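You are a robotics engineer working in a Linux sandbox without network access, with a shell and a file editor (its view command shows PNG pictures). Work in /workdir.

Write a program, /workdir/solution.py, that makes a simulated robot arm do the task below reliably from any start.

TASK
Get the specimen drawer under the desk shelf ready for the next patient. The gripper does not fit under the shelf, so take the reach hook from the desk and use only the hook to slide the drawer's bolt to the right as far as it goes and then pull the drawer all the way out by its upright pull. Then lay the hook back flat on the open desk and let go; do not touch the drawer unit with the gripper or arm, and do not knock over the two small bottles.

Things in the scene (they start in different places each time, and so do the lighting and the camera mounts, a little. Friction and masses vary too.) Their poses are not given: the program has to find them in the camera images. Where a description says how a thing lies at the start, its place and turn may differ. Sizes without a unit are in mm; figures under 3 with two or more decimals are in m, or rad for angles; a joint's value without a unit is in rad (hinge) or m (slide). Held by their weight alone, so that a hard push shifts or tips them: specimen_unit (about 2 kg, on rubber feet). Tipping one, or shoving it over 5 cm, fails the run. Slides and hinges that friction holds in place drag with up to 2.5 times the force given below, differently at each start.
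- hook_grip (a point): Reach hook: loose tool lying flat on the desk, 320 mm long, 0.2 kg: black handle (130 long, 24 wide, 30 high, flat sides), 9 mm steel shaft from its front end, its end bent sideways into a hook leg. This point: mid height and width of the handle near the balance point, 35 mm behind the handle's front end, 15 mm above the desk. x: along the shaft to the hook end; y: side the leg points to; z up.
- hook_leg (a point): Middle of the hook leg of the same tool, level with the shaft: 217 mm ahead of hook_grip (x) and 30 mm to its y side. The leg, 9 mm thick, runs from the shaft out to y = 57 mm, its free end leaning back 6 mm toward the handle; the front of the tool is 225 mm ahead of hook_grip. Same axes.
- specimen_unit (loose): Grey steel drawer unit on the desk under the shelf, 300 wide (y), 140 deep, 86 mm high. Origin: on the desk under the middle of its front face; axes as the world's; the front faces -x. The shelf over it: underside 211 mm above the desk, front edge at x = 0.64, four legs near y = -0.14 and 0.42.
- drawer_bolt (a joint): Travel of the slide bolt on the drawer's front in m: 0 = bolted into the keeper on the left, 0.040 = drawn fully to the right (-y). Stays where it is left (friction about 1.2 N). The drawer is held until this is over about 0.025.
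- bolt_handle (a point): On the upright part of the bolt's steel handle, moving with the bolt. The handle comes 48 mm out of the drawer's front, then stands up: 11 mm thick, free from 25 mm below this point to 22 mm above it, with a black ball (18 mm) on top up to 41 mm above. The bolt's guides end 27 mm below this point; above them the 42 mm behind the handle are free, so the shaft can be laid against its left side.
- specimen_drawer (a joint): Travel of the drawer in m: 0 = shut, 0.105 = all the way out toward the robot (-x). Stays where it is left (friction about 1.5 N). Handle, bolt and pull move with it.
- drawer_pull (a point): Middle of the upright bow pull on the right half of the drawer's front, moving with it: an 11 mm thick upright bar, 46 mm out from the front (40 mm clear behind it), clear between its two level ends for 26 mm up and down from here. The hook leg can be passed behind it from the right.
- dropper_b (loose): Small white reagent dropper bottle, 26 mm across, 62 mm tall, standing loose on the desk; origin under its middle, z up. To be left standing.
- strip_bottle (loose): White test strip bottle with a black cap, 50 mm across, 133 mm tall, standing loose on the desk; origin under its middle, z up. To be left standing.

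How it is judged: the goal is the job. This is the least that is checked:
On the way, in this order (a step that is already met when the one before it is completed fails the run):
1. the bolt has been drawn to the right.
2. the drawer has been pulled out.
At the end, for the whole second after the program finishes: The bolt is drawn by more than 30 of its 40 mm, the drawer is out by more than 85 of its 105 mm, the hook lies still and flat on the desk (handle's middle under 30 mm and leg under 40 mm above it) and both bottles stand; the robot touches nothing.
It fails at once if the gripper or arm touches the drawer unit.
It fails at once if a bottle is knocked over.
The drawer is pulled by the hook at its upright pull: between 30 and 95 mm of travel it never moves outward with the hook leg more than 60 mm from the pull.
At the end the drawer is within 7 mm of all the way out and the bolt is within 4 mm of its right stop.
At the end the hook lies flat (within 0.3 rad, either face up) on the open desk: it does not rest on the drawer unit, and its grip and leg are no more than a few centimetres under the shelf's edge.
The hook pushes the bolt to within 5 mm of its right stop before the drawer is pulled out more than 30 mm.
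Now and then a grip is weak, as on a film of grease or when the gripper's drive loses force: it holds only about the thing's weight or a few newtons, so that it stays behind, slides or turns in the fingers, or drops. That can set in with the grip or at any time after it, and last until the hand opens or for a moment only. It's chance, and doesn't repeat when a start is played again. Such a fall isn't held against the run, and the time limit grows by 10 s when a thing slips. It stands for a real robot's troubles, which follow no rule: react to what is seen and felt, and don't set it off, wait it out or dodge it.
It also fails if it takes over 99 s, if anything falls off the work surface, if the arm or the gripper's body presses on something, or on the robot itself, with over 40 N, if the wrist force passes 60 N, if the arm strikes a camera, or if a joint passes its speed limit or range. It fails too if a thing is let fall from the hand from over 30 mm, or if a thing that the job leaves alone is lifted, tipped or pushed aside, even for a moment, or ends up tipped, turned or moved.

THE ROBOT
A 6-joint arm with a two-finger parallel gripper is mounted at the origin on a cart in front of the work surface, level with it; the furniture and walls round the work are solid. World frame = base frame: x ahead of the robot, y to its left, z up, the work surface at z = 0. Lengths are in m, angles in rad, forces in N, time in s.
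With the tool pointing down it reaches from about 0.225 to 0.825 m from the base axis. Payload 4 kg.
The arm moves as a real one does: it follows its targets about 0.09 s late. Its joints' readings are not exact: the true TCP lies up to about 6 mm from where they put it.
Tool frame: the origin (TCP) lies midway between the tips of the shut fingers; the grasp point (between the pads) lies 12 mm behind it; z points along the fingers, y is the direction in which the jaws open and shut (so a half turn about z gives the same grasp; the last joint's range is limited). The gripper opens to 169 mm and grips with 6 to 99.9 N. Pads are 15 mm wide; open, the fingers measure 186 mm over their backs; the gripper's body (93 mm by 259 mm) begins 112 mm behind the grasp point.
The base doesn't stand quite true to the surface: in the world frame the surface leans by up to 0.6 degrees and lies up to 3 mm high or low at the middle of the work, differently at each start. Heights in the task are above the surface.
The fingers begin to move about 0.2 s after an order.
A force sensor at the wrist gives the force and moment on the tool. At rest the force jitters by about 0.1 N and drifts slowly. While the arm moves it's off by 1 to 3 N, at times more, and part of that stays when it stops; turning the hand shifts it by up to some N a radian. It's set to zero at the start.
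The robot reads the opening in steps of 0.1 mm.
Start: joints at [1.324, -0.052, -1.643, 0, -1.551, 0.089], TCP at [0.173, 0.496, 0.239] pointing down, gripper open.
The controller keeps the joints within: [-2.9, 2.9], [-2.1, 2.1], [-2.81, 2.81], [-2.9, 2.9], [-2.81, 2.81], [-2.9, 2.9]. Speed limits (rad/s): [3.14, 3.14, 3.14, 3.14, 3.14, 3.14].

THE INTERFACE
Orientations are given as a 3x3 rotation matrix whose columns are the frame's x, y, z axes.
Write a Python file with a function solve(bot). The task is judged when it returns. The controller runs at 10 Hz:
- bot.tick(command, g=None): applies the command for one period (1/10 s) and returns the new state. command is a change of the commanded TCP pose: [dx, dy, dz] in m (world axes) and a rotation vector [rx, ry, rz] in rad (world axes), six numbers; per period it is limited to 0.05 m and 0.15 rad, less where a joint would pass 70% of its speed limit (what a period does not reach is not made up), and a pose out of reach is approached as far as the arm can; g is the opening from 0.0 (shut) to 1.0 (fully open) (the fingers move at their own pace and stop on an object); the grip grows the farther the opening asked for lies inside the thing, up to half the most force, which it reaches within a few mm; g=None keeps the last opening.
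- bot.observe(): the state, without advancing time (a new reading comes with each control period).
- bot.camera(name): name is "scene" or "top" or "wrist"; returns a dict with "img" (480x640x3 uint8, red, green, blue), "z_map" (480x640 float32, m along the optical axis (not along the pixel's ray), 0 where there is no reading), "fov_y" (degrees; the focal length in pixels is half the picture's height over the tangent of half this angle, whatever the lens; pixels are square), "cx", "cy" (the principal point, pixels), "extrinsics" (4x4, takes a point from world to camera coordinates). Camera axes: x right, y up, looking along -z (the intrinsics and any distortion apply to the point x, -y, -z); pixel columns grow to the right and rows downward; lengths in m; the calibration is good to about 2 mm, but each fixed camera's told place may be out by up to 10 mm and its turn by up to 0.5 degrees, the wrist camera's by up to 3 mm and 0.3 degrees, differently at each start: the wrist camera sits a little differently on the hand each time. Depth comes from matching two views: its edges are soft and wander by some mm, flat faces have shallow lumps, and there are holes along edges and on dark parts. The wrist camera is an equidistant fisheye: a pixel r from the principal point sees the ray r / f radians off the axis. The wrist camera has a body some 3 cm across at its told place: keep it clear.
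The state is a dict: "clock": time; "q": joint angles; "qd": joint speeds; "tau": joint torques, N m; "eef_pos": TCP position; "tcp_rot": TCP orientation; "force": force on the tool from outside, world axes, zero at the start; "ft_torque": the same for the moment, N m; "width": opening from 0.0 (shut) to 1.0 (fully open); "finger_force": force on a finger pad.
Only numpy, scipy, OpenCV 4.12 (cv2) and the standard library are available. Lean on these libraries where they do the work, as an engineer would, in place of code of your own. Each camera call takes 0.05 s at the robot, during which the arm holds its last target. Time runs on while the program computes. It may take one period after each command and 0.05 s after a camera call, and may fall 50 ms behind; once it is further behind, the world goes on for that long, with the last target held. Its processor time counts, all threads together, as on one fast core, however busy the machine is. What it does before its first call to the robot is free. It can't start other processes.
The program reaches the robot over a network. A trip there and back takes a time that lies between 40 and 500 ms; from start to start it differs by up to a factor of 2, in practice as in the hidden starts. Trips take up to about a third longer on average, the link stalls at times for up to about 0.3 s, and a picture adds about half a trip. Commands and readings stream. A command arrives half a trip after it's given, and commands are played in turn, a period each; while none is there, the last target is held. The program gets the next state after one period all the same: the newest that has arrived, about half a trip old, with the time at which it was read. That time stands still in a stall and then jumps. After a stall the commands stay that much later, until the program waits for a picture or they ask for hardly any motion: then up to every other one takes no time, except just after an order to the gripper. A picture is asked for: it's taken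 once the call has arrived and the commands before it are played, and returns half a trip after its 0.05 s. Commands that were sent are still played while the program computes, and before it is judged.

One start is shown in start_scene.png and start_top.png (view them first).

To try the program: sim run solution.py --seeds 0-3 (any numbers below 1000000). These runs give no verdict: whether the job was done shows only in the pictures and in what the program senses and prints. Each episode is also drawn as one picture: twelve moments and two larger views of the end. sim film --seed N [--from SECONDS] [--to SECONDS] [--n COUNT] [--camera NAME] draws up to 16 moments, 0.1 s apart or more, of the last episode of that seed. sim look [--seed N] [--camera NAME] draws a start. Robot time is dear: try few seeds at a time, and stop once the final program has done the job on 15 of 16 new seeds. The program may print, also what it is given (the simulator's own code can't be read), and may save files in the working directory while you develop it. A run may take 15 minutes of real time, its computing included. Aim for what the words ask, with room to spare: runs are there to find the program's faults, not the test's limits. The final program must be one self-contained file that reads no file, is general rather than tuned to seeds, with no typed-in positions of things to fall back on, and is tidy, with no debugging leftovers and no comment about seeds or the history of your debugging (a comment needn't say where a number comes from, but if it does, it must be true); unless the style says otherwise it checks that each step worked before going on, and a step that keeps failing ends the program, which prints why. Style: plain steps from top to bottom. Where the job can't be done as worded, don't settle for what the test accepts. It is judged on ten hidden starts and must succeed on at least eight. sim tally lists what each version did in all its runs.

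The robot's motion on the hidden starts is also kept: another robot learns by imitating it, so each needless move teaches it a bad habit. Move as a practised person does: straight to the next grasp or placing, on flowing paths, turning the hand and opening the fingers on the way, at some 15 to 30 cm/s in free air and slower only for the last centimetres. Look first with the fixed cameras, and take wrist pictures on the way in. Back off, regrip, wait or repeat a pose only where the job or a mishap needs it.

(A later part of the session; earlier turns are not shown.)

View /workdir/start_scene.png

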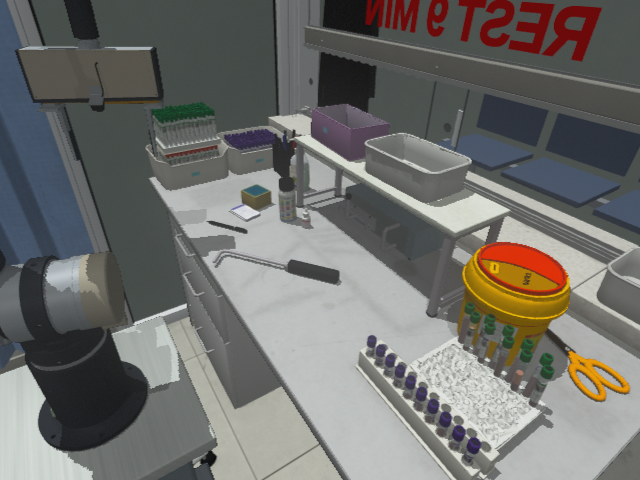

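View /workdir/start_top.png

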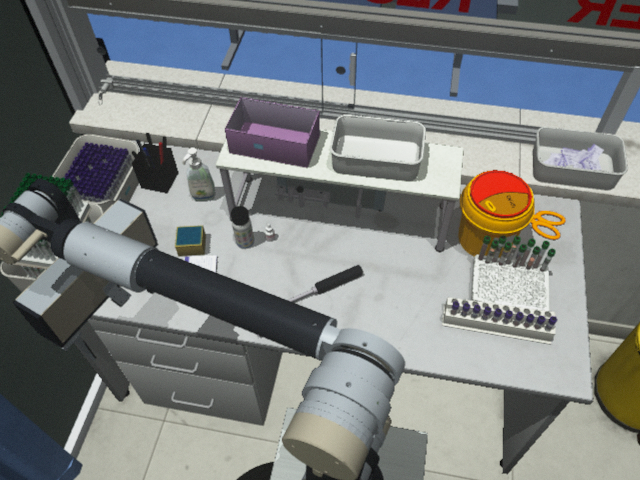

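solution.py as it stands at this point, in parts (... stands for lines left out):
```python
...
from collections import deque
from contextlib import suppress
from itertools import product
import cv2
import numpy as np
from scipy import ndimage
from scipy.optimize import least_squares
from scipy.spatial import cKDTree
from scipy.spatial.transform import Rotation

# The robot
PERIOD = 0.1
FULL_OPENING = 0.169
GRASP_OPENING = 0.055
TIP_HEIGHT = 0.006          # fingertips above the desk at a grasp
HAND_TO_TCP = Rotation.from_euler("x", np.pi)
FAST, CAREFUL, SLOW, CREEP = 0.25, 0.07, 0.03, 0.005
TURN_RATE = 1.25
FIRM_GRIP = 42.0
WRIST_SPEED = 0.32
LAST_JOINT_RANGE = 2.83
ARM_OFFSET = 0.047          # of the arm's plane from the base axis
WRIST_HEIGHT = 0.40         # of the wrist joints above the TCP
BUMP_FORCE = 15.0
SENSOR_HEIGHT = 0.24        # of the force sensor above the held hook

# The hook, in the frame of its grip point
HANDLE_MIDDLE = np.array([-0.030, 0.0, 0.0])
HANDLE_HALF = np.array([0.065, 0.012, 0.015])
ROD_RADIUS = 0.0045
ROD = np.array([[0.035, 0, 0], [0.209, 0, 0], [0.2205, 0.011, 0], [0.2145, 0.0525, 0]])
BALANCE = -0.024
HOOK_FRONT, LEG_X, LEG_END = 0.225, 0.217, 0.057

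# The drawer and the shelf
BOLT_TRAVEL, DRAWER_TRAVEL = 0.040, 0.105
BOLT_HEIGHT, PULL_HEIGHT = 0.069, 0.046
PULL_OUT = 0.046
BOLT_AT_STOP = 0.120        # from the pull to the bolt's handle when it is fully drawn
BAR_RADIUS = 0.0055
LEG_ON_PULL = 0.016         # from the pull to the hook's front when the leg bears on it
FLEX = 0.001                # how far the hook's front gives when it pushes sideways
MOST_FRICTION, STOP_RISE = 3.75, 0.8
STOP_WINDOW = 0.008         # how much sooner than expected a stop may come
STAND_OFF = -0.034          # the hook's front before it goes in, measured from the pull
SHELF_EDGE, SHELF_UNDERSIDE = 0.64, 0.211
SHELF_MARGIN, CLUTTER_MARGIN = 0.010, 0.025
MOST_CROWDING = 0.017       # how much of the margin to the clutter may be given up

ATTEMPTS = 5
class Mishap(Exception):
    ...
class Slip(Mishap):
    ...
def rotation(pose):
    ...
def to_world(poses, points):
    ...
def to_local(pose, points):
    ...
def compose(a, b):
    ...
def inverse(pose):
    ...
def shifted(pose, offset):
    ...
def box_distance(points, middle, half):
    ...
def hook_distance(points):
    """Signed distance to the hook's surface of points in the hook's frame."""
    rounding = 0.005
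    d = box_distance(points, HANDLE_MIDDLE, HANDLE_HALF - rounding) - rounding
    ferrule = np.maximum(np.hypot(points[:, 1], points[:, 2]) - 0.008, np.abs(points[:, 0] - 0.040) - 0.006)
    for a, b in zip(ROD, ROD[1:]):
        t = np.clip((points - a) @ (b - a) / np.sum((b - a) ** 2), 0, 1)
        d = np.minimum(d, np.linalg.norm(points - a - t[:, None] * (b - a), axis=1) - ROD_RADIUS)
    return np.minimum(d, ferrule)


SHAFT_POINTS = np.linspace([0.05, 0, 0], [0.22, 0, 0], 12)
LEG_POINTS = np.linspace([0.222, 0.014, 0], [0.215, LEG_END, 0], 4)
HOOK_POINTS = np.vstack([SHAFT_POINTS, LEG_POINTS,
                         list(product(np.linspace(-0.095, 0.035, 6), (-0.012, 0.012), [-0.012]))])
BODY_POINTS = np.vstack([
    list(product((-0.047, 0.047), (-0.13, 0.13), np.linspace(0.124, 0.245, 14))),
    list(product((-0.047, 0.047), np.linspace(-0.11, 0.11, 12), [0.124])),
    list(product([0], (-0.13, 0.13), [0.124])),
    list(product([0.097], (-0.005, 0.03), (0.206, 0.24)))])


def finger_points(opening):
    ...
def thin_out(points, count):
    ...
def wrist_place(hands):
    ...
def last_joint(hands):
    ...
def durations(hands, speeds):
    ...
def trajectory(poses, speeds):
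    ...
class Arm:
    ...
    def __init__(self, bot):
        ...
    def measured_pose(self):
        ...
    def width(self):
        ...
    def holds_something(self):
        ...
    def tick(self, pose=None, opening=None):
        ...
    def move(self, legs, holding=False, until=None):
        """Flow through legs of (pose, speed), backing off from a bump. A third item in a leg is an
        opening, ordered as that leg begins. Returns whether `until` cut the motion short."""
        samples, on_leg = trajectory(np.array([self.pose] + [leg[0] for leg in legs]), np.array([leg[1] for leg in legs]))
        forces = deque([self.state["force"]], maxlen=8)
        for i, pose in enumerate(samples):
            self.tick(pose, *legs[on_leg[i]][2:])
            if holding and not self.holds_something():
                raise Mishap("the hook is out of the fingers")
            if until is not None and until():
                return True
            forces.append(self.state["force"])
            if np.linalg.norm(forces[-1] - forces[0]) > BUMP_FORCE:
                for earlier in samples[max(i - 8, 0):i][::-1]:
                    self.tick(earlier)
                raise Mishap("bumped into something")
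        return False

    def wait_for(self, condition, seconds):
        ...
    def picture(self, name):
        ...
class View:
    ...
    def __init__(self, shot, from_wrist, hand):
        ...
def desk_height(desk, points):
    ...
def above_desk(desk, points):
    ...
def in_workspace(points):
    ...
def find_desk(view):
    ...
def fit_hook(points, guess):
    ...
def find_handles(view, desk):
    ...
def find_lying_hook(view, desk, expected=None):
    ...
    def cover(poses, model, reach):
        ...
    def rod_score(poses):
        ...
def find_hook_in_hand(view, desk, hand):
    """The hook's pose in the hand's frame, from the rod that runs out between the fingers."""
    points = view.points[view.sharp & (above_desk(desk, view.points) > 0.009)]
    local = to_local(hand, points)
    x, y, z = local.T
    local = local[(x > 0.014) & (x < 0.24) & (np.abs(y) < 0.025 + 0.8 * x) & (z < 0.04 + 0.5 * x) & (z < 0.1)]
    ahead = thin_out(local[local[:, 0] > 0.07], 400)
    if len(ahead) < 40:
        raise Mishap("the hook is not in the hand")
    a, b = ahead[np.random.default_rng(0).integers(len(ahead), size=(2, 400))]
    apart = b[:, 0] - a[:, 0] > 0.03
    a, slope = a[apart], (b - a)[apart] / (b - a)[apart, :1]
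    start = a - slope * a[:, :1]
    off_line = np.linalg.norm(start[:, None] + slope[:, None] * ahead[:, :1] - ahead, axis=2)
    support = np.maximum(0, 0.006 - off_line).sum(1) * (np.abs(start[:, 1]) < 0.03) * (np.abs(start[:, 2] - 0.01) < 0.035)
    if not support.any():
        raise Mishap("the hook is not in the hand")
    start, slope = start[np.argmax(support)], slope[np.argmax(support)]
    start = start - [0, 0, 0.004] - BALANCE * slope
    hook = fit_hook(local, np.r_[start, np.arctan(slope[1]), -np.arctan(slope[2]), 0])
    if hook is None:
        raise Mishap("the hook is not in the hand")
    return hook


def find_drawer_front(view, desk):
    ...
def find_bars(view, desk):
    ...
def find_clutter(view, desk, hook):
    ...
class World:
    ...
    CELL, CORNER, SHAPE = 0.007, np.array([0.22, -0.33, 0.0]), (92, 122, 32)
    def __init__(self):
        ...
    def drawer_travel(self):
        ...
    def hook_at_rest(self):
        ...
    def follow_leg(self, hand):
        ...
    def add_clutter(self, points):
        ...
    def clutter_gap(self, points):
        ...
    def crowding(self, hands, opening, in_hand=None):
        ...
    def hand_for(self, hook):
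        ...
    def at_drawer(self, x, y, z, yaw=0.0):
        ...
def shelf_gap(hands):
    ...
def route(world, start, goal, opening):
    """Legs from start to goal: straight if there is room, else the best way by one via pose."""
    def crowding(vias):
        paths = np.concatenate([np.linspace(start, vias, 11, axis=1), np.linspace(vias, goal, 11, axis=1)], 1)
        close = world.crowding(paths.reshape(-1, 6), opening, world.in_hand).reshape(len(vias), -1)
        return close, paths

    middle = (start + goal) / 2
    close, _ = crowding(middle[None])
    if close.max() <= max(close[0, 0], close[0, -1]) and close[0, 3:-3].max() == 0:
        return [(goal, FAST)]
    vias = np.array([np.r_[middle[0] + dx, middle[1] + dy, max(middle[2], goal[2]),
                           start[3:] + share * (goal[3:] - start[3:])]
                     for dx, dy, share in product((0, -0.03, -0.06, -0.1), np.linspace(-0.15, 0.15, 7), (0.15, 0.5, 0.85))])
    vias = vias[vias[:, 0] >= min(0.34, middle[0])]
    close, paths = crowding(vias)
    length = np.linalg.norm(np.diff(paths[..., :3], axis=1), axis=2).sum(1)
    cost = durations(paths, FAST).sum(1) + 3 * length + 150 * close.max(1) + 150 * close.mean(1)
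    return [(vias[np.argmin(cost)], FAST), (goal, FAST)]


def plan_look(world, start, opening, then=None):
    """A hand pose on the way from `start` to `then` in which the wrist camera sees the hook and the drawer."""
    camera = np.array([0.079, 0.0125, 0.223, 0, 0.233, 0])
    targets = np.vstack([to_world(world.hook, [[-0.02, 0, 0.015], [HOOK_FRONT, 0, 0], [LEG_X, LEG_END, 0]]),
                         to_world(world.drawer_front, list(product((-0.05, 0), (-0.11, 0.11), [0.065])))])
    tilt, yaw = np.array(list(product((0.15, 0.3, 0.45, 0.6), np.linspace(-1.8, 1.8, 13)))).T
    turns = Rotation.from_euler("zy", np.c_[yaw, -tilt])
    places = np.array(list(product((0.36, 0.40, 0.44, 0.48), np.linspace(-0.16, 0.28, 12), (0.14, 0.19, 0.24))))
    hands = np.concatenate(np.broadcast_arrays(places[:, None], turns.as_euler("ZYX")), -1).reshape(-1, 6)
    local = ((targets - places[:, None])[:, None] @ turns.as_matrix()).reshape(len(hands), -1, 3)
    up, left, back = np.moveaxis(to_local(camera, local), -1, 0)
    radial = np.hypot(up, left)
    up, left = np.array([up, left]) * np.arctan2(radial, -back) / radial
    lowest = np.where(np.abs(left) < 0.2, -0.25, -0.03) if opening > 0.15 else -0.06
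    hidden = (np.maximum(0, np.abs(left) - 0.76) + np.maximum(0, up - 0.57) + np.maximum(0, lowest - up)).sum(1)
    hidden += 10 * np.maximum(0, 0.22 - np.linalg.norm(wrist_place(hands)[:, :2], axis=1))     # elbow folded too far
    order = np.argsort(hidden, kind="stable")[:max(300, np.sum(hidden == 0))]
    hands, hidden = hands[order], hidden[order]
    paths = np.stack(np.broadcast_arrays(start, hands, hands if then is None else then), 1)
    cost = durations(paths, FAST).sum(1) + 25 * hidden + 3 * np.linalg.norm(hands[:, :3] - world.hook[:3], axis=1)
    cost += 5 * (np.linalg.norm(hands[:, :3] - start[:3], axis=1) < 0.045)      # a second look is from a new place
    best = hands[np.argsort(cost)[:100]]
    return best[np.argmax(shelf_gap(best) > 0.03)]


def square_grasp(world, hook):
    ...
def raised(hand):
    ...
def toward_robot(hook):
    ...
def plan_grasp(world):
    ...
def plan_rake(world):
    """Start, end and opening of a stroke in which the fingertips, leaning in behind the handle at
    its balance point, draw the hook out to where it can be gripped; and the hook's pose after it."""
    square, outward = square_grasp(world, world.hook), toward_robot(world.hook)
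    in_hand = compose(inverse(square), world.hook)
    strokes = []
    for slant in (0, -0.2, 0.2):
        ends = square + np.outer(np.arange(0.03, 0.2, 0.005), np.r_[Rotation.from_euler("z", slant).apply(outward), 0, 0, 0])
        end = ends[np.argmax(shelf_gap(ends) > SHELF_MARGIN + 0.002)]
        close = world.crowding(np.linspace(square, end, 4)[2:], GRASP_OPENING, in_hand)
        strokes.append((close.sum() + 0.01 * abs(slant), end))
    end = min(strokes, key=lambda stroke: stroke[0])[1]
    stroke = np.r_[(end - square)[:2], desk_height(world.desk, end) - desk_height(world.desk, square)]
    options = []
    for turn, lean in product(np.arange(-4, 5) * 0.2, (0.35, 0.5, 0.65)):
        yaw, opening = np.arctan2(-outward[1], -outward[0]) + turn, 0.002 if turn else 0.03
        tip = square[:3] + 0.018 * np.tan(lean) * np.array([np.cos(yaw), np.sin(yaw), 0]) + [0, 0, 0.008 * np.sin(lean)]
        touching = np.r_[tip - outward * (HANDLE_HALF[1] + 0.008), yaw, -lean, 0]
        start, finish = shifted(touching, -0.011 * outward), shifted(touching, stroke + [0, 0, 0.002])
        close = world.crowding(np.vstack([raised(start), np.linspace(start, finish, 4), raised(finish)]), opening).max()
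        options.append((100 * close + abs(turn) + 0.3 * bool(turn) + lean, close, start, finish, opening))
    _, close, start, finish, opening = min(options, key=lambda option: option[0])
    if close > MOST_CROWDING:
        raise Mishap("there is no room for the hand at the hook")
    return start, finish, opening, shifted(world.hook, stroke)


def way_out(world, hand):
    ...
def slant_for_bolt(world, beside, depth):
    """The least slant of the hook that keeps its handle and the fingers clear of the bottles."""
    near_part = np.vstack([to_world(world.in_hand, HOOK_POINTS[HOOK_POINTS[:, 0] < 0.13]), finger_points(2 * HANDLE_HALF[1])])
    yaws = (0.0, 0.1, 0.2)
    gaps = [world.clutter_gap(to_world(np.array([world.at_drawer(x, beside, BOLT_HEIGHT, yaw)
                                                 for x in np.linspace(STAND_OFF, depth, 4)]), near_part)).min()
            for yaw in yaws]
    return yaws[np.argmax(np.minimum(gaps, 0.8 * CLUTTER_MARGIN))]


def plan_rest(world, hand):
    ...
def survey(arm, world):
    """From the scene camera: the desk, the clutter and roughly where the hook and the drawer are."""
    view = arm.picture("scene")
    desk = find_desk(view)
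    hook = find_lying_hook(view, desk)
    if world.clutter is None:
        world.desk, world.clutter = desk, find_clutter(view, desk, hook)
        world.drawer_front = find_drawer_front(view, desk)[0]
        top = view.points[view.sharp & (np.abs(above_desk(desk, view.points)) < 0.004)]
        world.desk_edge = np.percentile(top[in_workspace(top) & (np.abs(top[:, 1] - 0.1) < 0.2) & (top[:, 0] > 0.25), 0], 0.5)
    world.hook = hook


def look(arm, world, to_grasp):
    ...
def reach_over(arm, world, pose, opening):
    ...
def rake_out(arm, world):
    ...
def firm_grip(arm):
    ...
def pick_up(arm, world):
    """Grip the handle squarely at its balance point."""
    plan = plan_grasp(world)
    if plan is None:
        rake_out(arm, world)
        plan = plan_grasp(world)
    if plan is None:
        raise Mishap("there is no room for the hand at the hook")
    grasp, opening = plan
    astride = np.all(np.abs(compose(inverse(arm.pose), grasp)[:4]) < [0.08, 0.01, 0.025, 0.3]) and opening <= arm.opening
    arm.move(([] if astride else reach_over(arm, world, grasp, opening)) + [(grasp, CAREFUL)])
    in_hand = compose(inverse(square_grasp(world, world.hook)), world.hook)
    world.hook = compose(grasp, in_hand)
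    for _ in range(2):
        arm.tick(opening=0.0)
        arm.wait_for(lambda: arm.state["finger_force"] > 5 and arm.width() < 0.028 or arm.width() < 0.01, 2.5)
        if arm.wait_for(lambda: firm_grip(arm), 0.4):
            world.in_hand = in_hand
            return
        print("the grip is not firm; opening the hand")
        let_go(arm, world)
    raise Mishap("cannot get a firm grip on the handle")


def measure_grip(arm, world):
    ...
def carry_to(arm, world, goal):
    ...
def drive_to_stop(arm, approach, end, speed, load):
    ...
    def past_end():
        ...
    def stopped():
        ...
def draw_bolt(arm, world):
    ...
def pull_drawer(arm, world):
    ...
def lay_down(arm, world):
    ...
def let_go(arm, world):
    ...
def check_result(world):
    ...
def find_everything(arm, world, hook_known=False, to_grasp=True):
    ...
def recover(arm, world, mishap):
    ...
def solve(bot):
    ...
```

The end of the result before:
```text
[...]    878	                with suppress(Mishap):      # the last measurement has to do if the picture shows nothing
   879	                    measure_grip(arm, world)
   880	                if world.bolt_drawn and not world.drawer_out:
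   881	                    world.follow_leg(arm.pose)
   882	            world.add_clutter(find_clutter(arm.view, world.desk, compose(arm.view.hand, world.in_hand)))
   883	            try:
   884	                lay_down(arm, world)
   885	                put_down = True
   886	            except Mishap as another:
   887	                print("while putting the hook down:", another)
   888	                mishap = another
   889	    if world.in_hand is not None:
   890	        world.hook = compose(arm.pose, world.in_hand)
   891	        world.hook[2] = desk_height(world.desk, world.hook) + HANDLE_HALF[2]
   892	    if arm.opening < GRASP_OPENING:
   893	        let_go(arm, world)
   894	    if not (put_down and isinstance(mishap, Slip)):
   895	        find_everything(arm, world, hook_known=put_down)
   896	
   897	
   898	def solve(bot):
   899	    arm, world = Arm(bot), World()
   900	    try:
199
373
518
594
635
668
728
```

```bash
cd /workdir && sed -n 898,940p solution.py; cat ed.py; cat mk.py; sim tally | tail -30
```

```text
def solve(bot):
    arm, world = Arm(bot), World()
    try:
        find_everything(arm, world)
        for _ in range(ATTEMPTS):
            try:
                if not (world.bolt_drawn and world.drawer_out and world.hook_at_rest()):
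                    pick_up(arm, world)
                    if not world.bolt_drawn:
                        draw_bolt(arm, world)
                    if not world.drawer_out:
                        pull_drawer(arm, world)
                    lay_down(arm, world)
                    find_everything(arm, world, hook_known=True, to_grasp=False)
                check_result(world)
                print("done")
                return
            except Mishap as mishap:
                print("mishap:", mishap)
                recover(arm, world, mishap)
        print(f"stopping: not done after {ATTEMPTS} attempts")
    except Mishap as mishap:
        print("stopping:", mishap)
s=open('solution.py').read()
def rep(a,b):
    global s
    assert s.count(a)>=1,a
    s=s.replace(a,b)
def between(a,b,new):
    global s
    i=s.index(a); j=s.index(b,i) if b else len(s); s=s[:i]+new+s[j:]
def done(): open('solution.py','w').write(s)
# builds dbg.py = solution.py + a recording proxy round the bot
s=open('solution.py').read().replace("def solve(bot):","def _solve(bot):")
import sys
s+='\nFAULT=%r\n'%(sys.argv[1:],)
s+='''

def solve(bot):
    import pickle, os, sys, traceback
    rec=[]; todo=[f.split(':') for f in FAULT]; cnt=[0]
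    def where():
        f=sys._getframe(2); n=[]
        while f and f.f_code.co_name not in ('_solve','solve'): n.append(f.f_code.co_name); f=f.f_back
        return '/'.join(n[::-1])
    class P:
        def observe(s): return bot.observe()
        def tick(s,c,g=None):
            w=where()
            if todo and w.startswith(todo[0][0]):
                cnt[0]+=1
                if cnt[0]==int(todo[0][1]): g=float(todo[0][2]); print('INJECT',w,rec[-1][4]['clock'])
                if cnt[0]==int(todo[0][1])+int(todo[0][3]): g=0.0; todo.pop(0); cnt[0]=0
            if todo and cnt[0]>=int(todo[0][1]) and not w.startswith(todo[0][0]): todo.pop(0); cnt[0]=0
            st=bot.tick(c,g); rec.append(('t',where(),np.array(c),g,st)); return st
        def camera(s,n):
            c=bot.camera(n); rec.append(('c',where(),n,c,bot.observe())); return c
    mg=globals()['measure_grip']
    def mg2(arm,world):
        r=mg(arm,world); print('   in hand',world.in_hand.round(4),round(r,4),round(arm.state['finger_force'])); return r
    globals()['measure_grip']=mg2
    try:
        _solve(P()); P().camera('scene')
    except Exception: traceback.print_exc(file=sys.stdout)
    finally:
        import time
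        n='data/r%d_%d.pkl'%(os.getpid(),int(rec[0][3]['img'].sum())%10000); pickle.dump(rec,open(n,'wb')); print(n)
'''
open('dbg.py','w').write(s)
version 1, cap.py: 6 runs, on seeds 0-5; peak wrist force 0 N, highest fall 0 mm
version 2, ex.py: 4 runs, on seeds 0,2,13,20; peak wrist force 42 N, highest fall 0 mm
version 3, ex2.py: 1 runs, on seeds 2; peak wrist force 60 N, highest fall 1 mm
version 4, dbg.py: 1 runs, on seeds 2; peak wrist force 8 N, highest fall 0 mm
version 5, dbg.py: 4 runs, on seeds 4,13,20,27; peak wrist force 60 N, highest fall 0 mm
version 6, dbg.py: 4 runs, on seeds 13,20,27,93; peak wrist force 64 N, highest fall 1 mm
version 7, dbg.py: 4 runs, on seeds 4,13,20,93; peak wrist force 10 N, highest fall 1 mm
version 8, dbg.py: 2 runs, on seeds 20,56; peak wrist force 9 N, highest fall 0 mm
version 9, dbg.py: 1 runs, on seeds 1; peak wrist force 4 N, highest fall 34 mm
version 10, dbg.py: 1 runs, on seeds 3; peak wrist force 8 N, highest fall 17 mm
version 11, dbg.py: 6 runs, on seeds 50,58,68,75,91,104; peak wrist force 9 N, highest fall 1 mm
version 12, dbg.py: 1 runs, on seeds 7; peak wrist force 7 N, highest fall 0 mm
The program as it stands hasn't run.
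```

```bash
cd /workdir && cat > e.py <<'EOF'
from ed import *
rep('''FAST, CAREFUL, SLOW, CREEP = 0.25, 0.07, 0.03, 0.005
TURN_RATE = 1.25
FIRM_GRIP = 42.0
WRIST_SPEED = 0.32
LAST_JOINT_RANGE = 2.83
''','''FAST, CAREFUL, SLOW, CREEP = 0.25, 0.07, 0.03, 0.005    # m/s
TURN_RATE = 1.25            # rad/s
WRIST_SPEED = 0.32          # m/s, of the wrist joints
FIRM_GRIP = 42.0            # N on a pad
LAST_JOINT_RANGE = 2.83
''')
rep('''BUMP_FORCE = 15.0
''','''BUMP_FORCE = 15.0           # N
''')
rep('''SENSOR_HEIGHT = 0.24        # of the force sensor above the held hook
''','''SENSOR_HEIGHT = 0.24        # of the force sensor above the held hook
WRIST_CAMERA = np.array([0.079, 0.0125, 0.223, 0, 0.233, 0])    # its rough pose in the hand's frame
''')
rep('''    camera = np.array([0.079, 0.0125, 0.223, 0, 0.233, 0])
''','')
rep('to_local(camera, local)','to_local(WRIST_CAMERA, local)')
rep('''    lowest = np.where(np.abs(left) < 0.2, -0.25, -0.03) if opening > 0.15 else -0.06
''','''    # The targets' angles off the camera's axis must lie inside the picture and above the fingers.
    lowest = np.where(np.abs(left) < 0.2, -0.25, -0.03) if opening > 0.15 else -0.06
''')
rep('''BALANCE = -0.024
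''','''BALANCE = -0.024            # x of the balance point
''')
rep('''ROD = np.array([[0.035, 0, 0], [0.209, 0, 0], [0.2205, 0.011, 0], [0.2145, 0.0525, 0]])
''','''ROD = np.array([[0.035, 0, 0], [0.209, 0, 0], [0.2205, 0.011, 0], [0.2145, 0.0525, 0]])    # centre line
''')
rep('''PULL_OUT = 0.046
''','''PULL_OUT = 0.046            # from the drawer's front to the pull
''')
rep('''BOLT_HEIGHT, PULL_HEIGHT = 0.069, 0.046
''','''BOLT_HEIGHT, PULL_HEIGHT = 0.069, 0.046     # at which the hook meets them
''')
rep('''MOST_FRICTION, STOP_RISE = 3.75, 0.8
''','''MOST_FRICTION = 3.75        # N
STOP_RISE = 0.8             # N above the friction that mark a stop
''')
rep('''BODY_POINTS = np.vstack([
''','''BODY_POINTS = np.vstack([   # the outline of the gripper's body and the camera, in the hand's frame
''')
rep('''        samples, on_leg = trajectory(np.array([self.pose] + [leg[0] for leg in legs]), np.array([leg[1] for leg in legs]))
''','''        poses, speeds = [self.pose] + [leg[0] for leg in legs], [leg[1] for leg in legs]
        samples, on_leg = trajectory(np.array(poses), np.array(speeds))
''')
rep('''    support = np.maximum(0, 0.006 - off_line).sum(1) * (np.abs(start[:, 1]) < 0.03) * (np.abs(start[:, 2] - 0.01) < 0.035)
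''','''    between_fingers = (np.abs(start[:, 1]) < 0.03) & (np.abs(start[:, 2] - 0.01) < 0.035)
    support = np.maximum(0, 0.006 - off_line).sum(1) * between_fingers
''')
rep('''    vias = np.array([np.r_[middle[0] + dx, middle[1] + dy, max(middle[2], goal[2]),
                           start[3:] + share * (goal[3:] - start[3:])]
                     for dx, dy, share in product((0, -0.03, -0.06, -0.1), np.linspace(-0.15, 0.15, 7), (0.15, 0.5, 0.85))])
''','''    choices = product((0, -0.03, -0.06, -0.1), np.linspace(-0.15, 0.15, 7), (0.15, 0.5, 0.85))
    vias = np.array([np.r_[middle[0] + dx, middle[1] + dy, max(middle[2], goal[2]),
                           start[3:] + share * (goal[3:] - start[3:])] for dx, dy, share in choices])
''')
rep('''        ends = square + np.outer(np.arange(0.03, 0.2, 0.005), np.r_[Rotation.from_euler("z", slant).apply(outward), 0, 0, 0])
''','''        way = Rotation.from_euler("z", slant).apply(outward)
        ends = square + np.outer(np.arange(0.03, 0.2, 0.005), np.r_[way, 0, 0, 0])
''')
rep('''    near_part = np.vstack([to_world(world.in_hand, HOOK_POINTS[HOOK_POINTS[:, 0] < 0.13]), finger_points(2 * HANDLE_HALF[1])])
''','''    near_part = np.vstack([to_world(world.in_hand, HOOK_POINTS[HOOK_POINTS[:, 0] < 0.13]),
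                           finger_points(2 * HANDLE_HALF[1])])
''')
rep('''        world.desk, world.clutter = desk, find_clutter(view, desk, hook)
        world.drawer_front = find_drawer_front(view, desk)[0]
''','''        world.drawer_front = find_drawer_front(view, desk)[0]
        world.desk, world.clutter = desk, find_clutter(view, desk, hook)
''')
rep('''        world.desk_edge = np.percentile(top[in_workspace(top) & (np.abs(top[:, 1] - 0.1) < 0.2) & (top[:, 0] > 0.25), 0], 0.5)
''','''        top = top[in_workspace(top) & (np.abs(top[:, 1] - 0.1) < 0.2) & (top[:, 0] > 0.25)]
        world.desk_edge = np.percentile(top[:, 0], 0.5)
''')
rep('''    astride = np.all(np.abs(compose(inverse(arm.pose), grasp)[:4]) < [0.08, 0.01, 0.025, 0.3]) and opening <= arm.opening
''','''    to_go = compose(inverse(arm.pose), grasp)
    astride = np.all(np.abs(to_go[:4]) < [0.08, 0.01, 0.025, 0.3]) and opening <= arm.opening
''')
done()
EOF
python3 e.py && awk 'length>120{print NR": "$0}' solution.py; python3 -m py_compile solution.py; python3 mk.py; rm -f data/*.pkl.tmp; ls data | wc -l; sim run dbg.py --seeds 150-152
```

```text
89
seed 150: ran (26.69 s, 0.29 s of it while the program computed)
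  peaks (forces smoothed over 0.04 s; joint_speed as a share of its limit): {'wrist_N': 8.28, 'joint_speed': 0.46}
  printed:
       in hand [ 0.0202 -0.0002  0.0074  0.0281 -0.0003  0.0001] 0.0074 50
       in hand [ 0.02    0.0002  0.0079  0.0213  0.0017 -0.    ] 0.0011 50
    seen: bolt drawn 39 mm, drawer out 106 mm
    done
    data/r3573_9060.pkl
seed 151: ran (26.57 s, 0.23 s of it while the program computed)
  peaks (forces smoothed over 0.04 s; joint_speed as a share of its limit): {'wrist_N': 7.33, 'joint_speed': 0.45}
  printed:
       in hand [ 0.0197  0.0015  0.0076  0.0024 -0.0016  0.    ] 0.0048 50
       in hand [ 0.0208  0.002   0.0088  0.0022 -0.0029 -0.    ] 0.0019 50
    seen: bolt drawn 41 mm, drawer out 108 mm
    done
    data/r3574_4097.pkl
seed 152: ran (27.67 s, 0.25 s of it while the program computed)
  peaks (forces smoothed over 0.04 s; joint_speed as a share of its limit): {'wrist_N': 8.9, 'joint_speed': 0.41}
  printed:
       in hand [ 0.0246  0.0002  0.0073 -0.0086 -0.002  -0.0008] 0.0022 50
       in hand [ 0.0236 -0.      0.0076 -0.0076  0.0003 -0.    ] 0.001 50
    seen: bolt drawn 39 mm, drawer out 107 mm
    done
    data/r3575_5415.pkl
seed 150 drawn, picture: /workdir/pics/film_38_150.png
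seed 151 drawn, picture: /workdir/pics/film_38_151.png
seed 152 drawn, picture: /workdir/pics/film_38_152.png
3 run
```

```bash
cd /workdir && cat > ba.py <<'EOF'
import pickle,sys,cv2,numpy as np
rows=[]
for f in sys.argv[1:]:
    r=[x for x in pickle.load(open(f,'rb')) if x[0]=='c' and x[2]=='scene']
    a,b=r[0][3]['img'],r[-1][3]['img']
    d=cv2.absdiff(a,b)
    rows.append(np.hstack([a,b,np.clip(d.astype(int)*3,0,255).astype(np.uint8)]))
cv2.imwrite('a.png',np.vstack(rows)[...,::-1])
EOF
python3 ba.py data/r3573_9060.pkl data/r3574_4097.pkl data/r3575_5415.pkl
```

View /workdir/a.png

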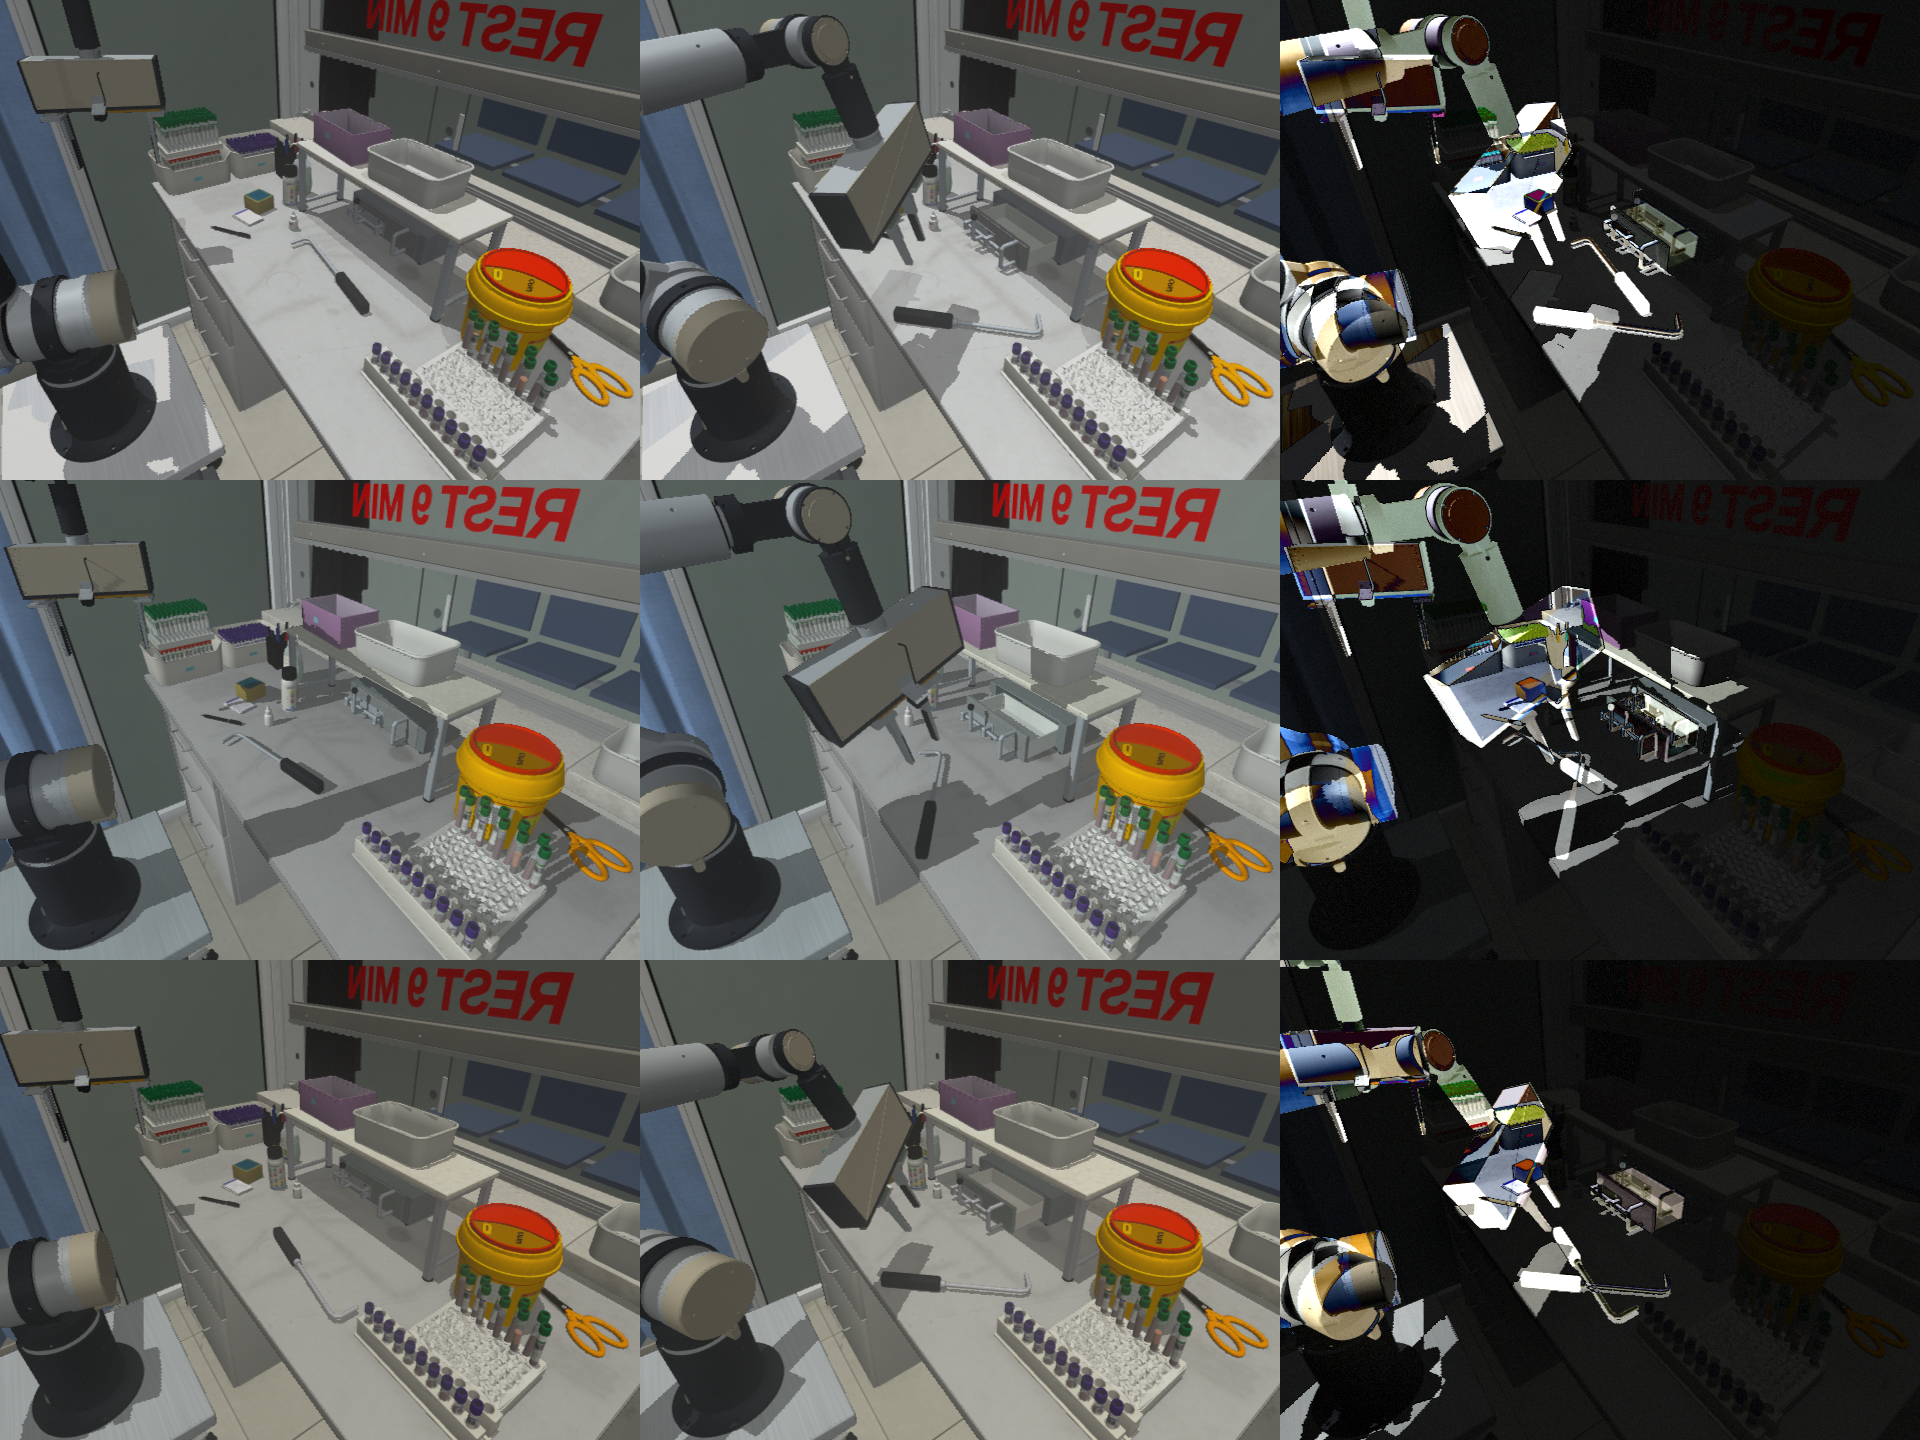

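```bash
cd /workdir && sim run solution.py --seeds 200-203
```

```text
seed 200: ran (25.34 s, 0.19 s of it while the program computed)
  peaks (forces smoothed over 0.04 s; joint_speed as a share of its limit): {'wrist_N': 8.13, 'joint_speed': 0.45}
  printed:
    seen: bolt drawn 40 mm, drawer out 105 mm
    done
seed 201: ran (26.74 s, 0.21 s of it while the program computed)
  peaks (forces smoothed over 0.04 s; joint_speed as a share of its limit): {'wrist_N': 8.33, 'joint_speed': 0.46}
  printed:
    seen: bolt drawn 40 mm, drawer out 107 mm
    done
seed 202: ran (26.47 s, 0.18 s of it while the program computed)
  peaks (forces smoothed over 0.04 s; joint_speed as a share of its limit): {'wrist_N': 7.83, 'joint_speed': 0.48}
  printed:
    seen: bolt drawn 39 mm, drawer out 105 mm
    done
seed 203: ran (26.42 s, 0.28 s of it while the program computed)
  peaks (forces smoothed over 0.04 s; joint_speed as a share of its limit): {'wrist_N': 7.46, 'joint_speed': 0.42}
  printed:
    seen: bolt drawn 40 mm, drawer out 109 mm
    done
seed 200 drawn, picture: /workdir/pics/film_42_200.png
seed 201 drawn, picture: /workdir/pics/film_42_201.png
seed 202 drawn, picture: /workdir/pics/film_42_202.png
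seed 203 drawn, picture: /workdir/pics/film_42_203.png
4 run
```

View /workdir/pics/film_42_203.png

```bash
cd /workdir && sim run solution.py --seeds 204-207
```

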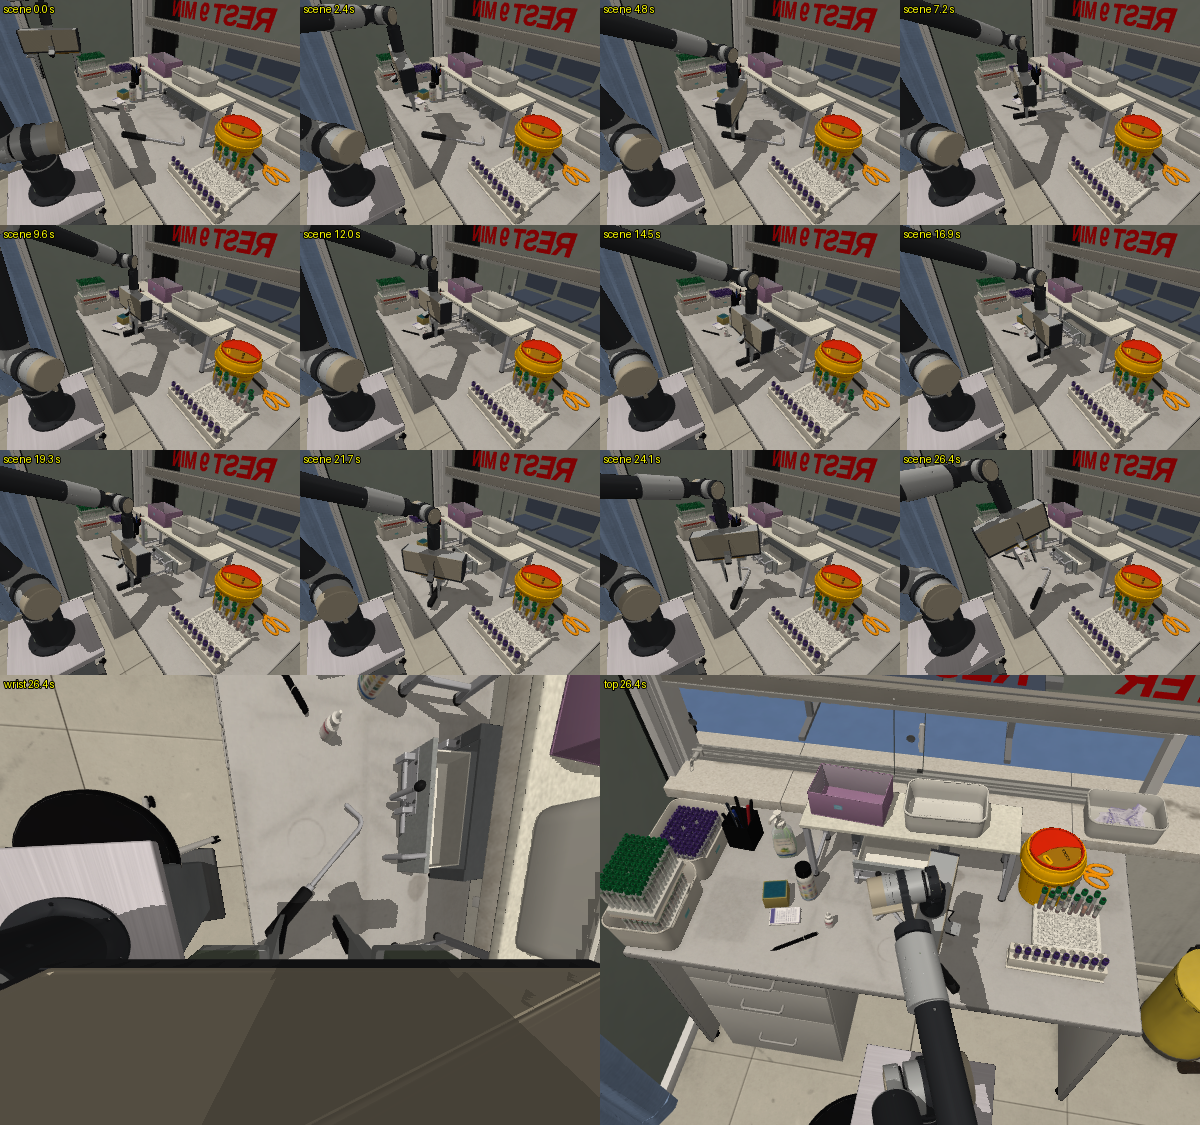

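```text
seed 204: ran (26.25 s, 0.24 s of it while the program computed)
  peaks (forces smoothed over 0.04 s; joint_speed as a share of its limit): {'wrist_N': 8.31, 'joint_speed': 0.45}
  printed:
    seen: bolt drawn 40 mm, drawer out 107 mm
    done
seed 205: ran (25.85 s, 0.29 s of it while the program computed)
  peaks (forces smoothed over 0.04 s; joint_speed as a share of its limit): {'wrist_N': 8.72, 'joint_speed': 0.45}
  printed:
    seen: bolt drawn 41 mm, drawer out 103 mm
    done
seed 206: ran (24.32 s, 0.23 s of it while the program computed)
  peaks (forces smoothed over 0.04 s; joint_speed as a share of its limit): {'wrist_N': 7.71, 'joint_speed': 0.44}
  printed:
    seen: bolt drawn 40 mm, drawer out 106 mm
    done
seed 207: ran (35.22 s, 0.34 s of it while the program computed)
  peaks (forces smoothed over 0.04 s; joint_speed as a share of its limit): {'wrist_N': 8.18, 'joint_speed': 0.46}
  printed:
    mishap: felt no stop
    seen: bolt drawn 42 mm, drawer out 109 mm
    done
seed 204 drawn, picture: /workdir/pics/film_46_204.png
seed 205 drawn, picture: /workdir/pics/film_46_205.png
seed 206 drawn, picture: /workdir/pics/film_46_206.png
seed 207 drawn, picture: /workdir/pics/film_46_207.png
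4 run
```

View /workdir/pics/film_46_207.png

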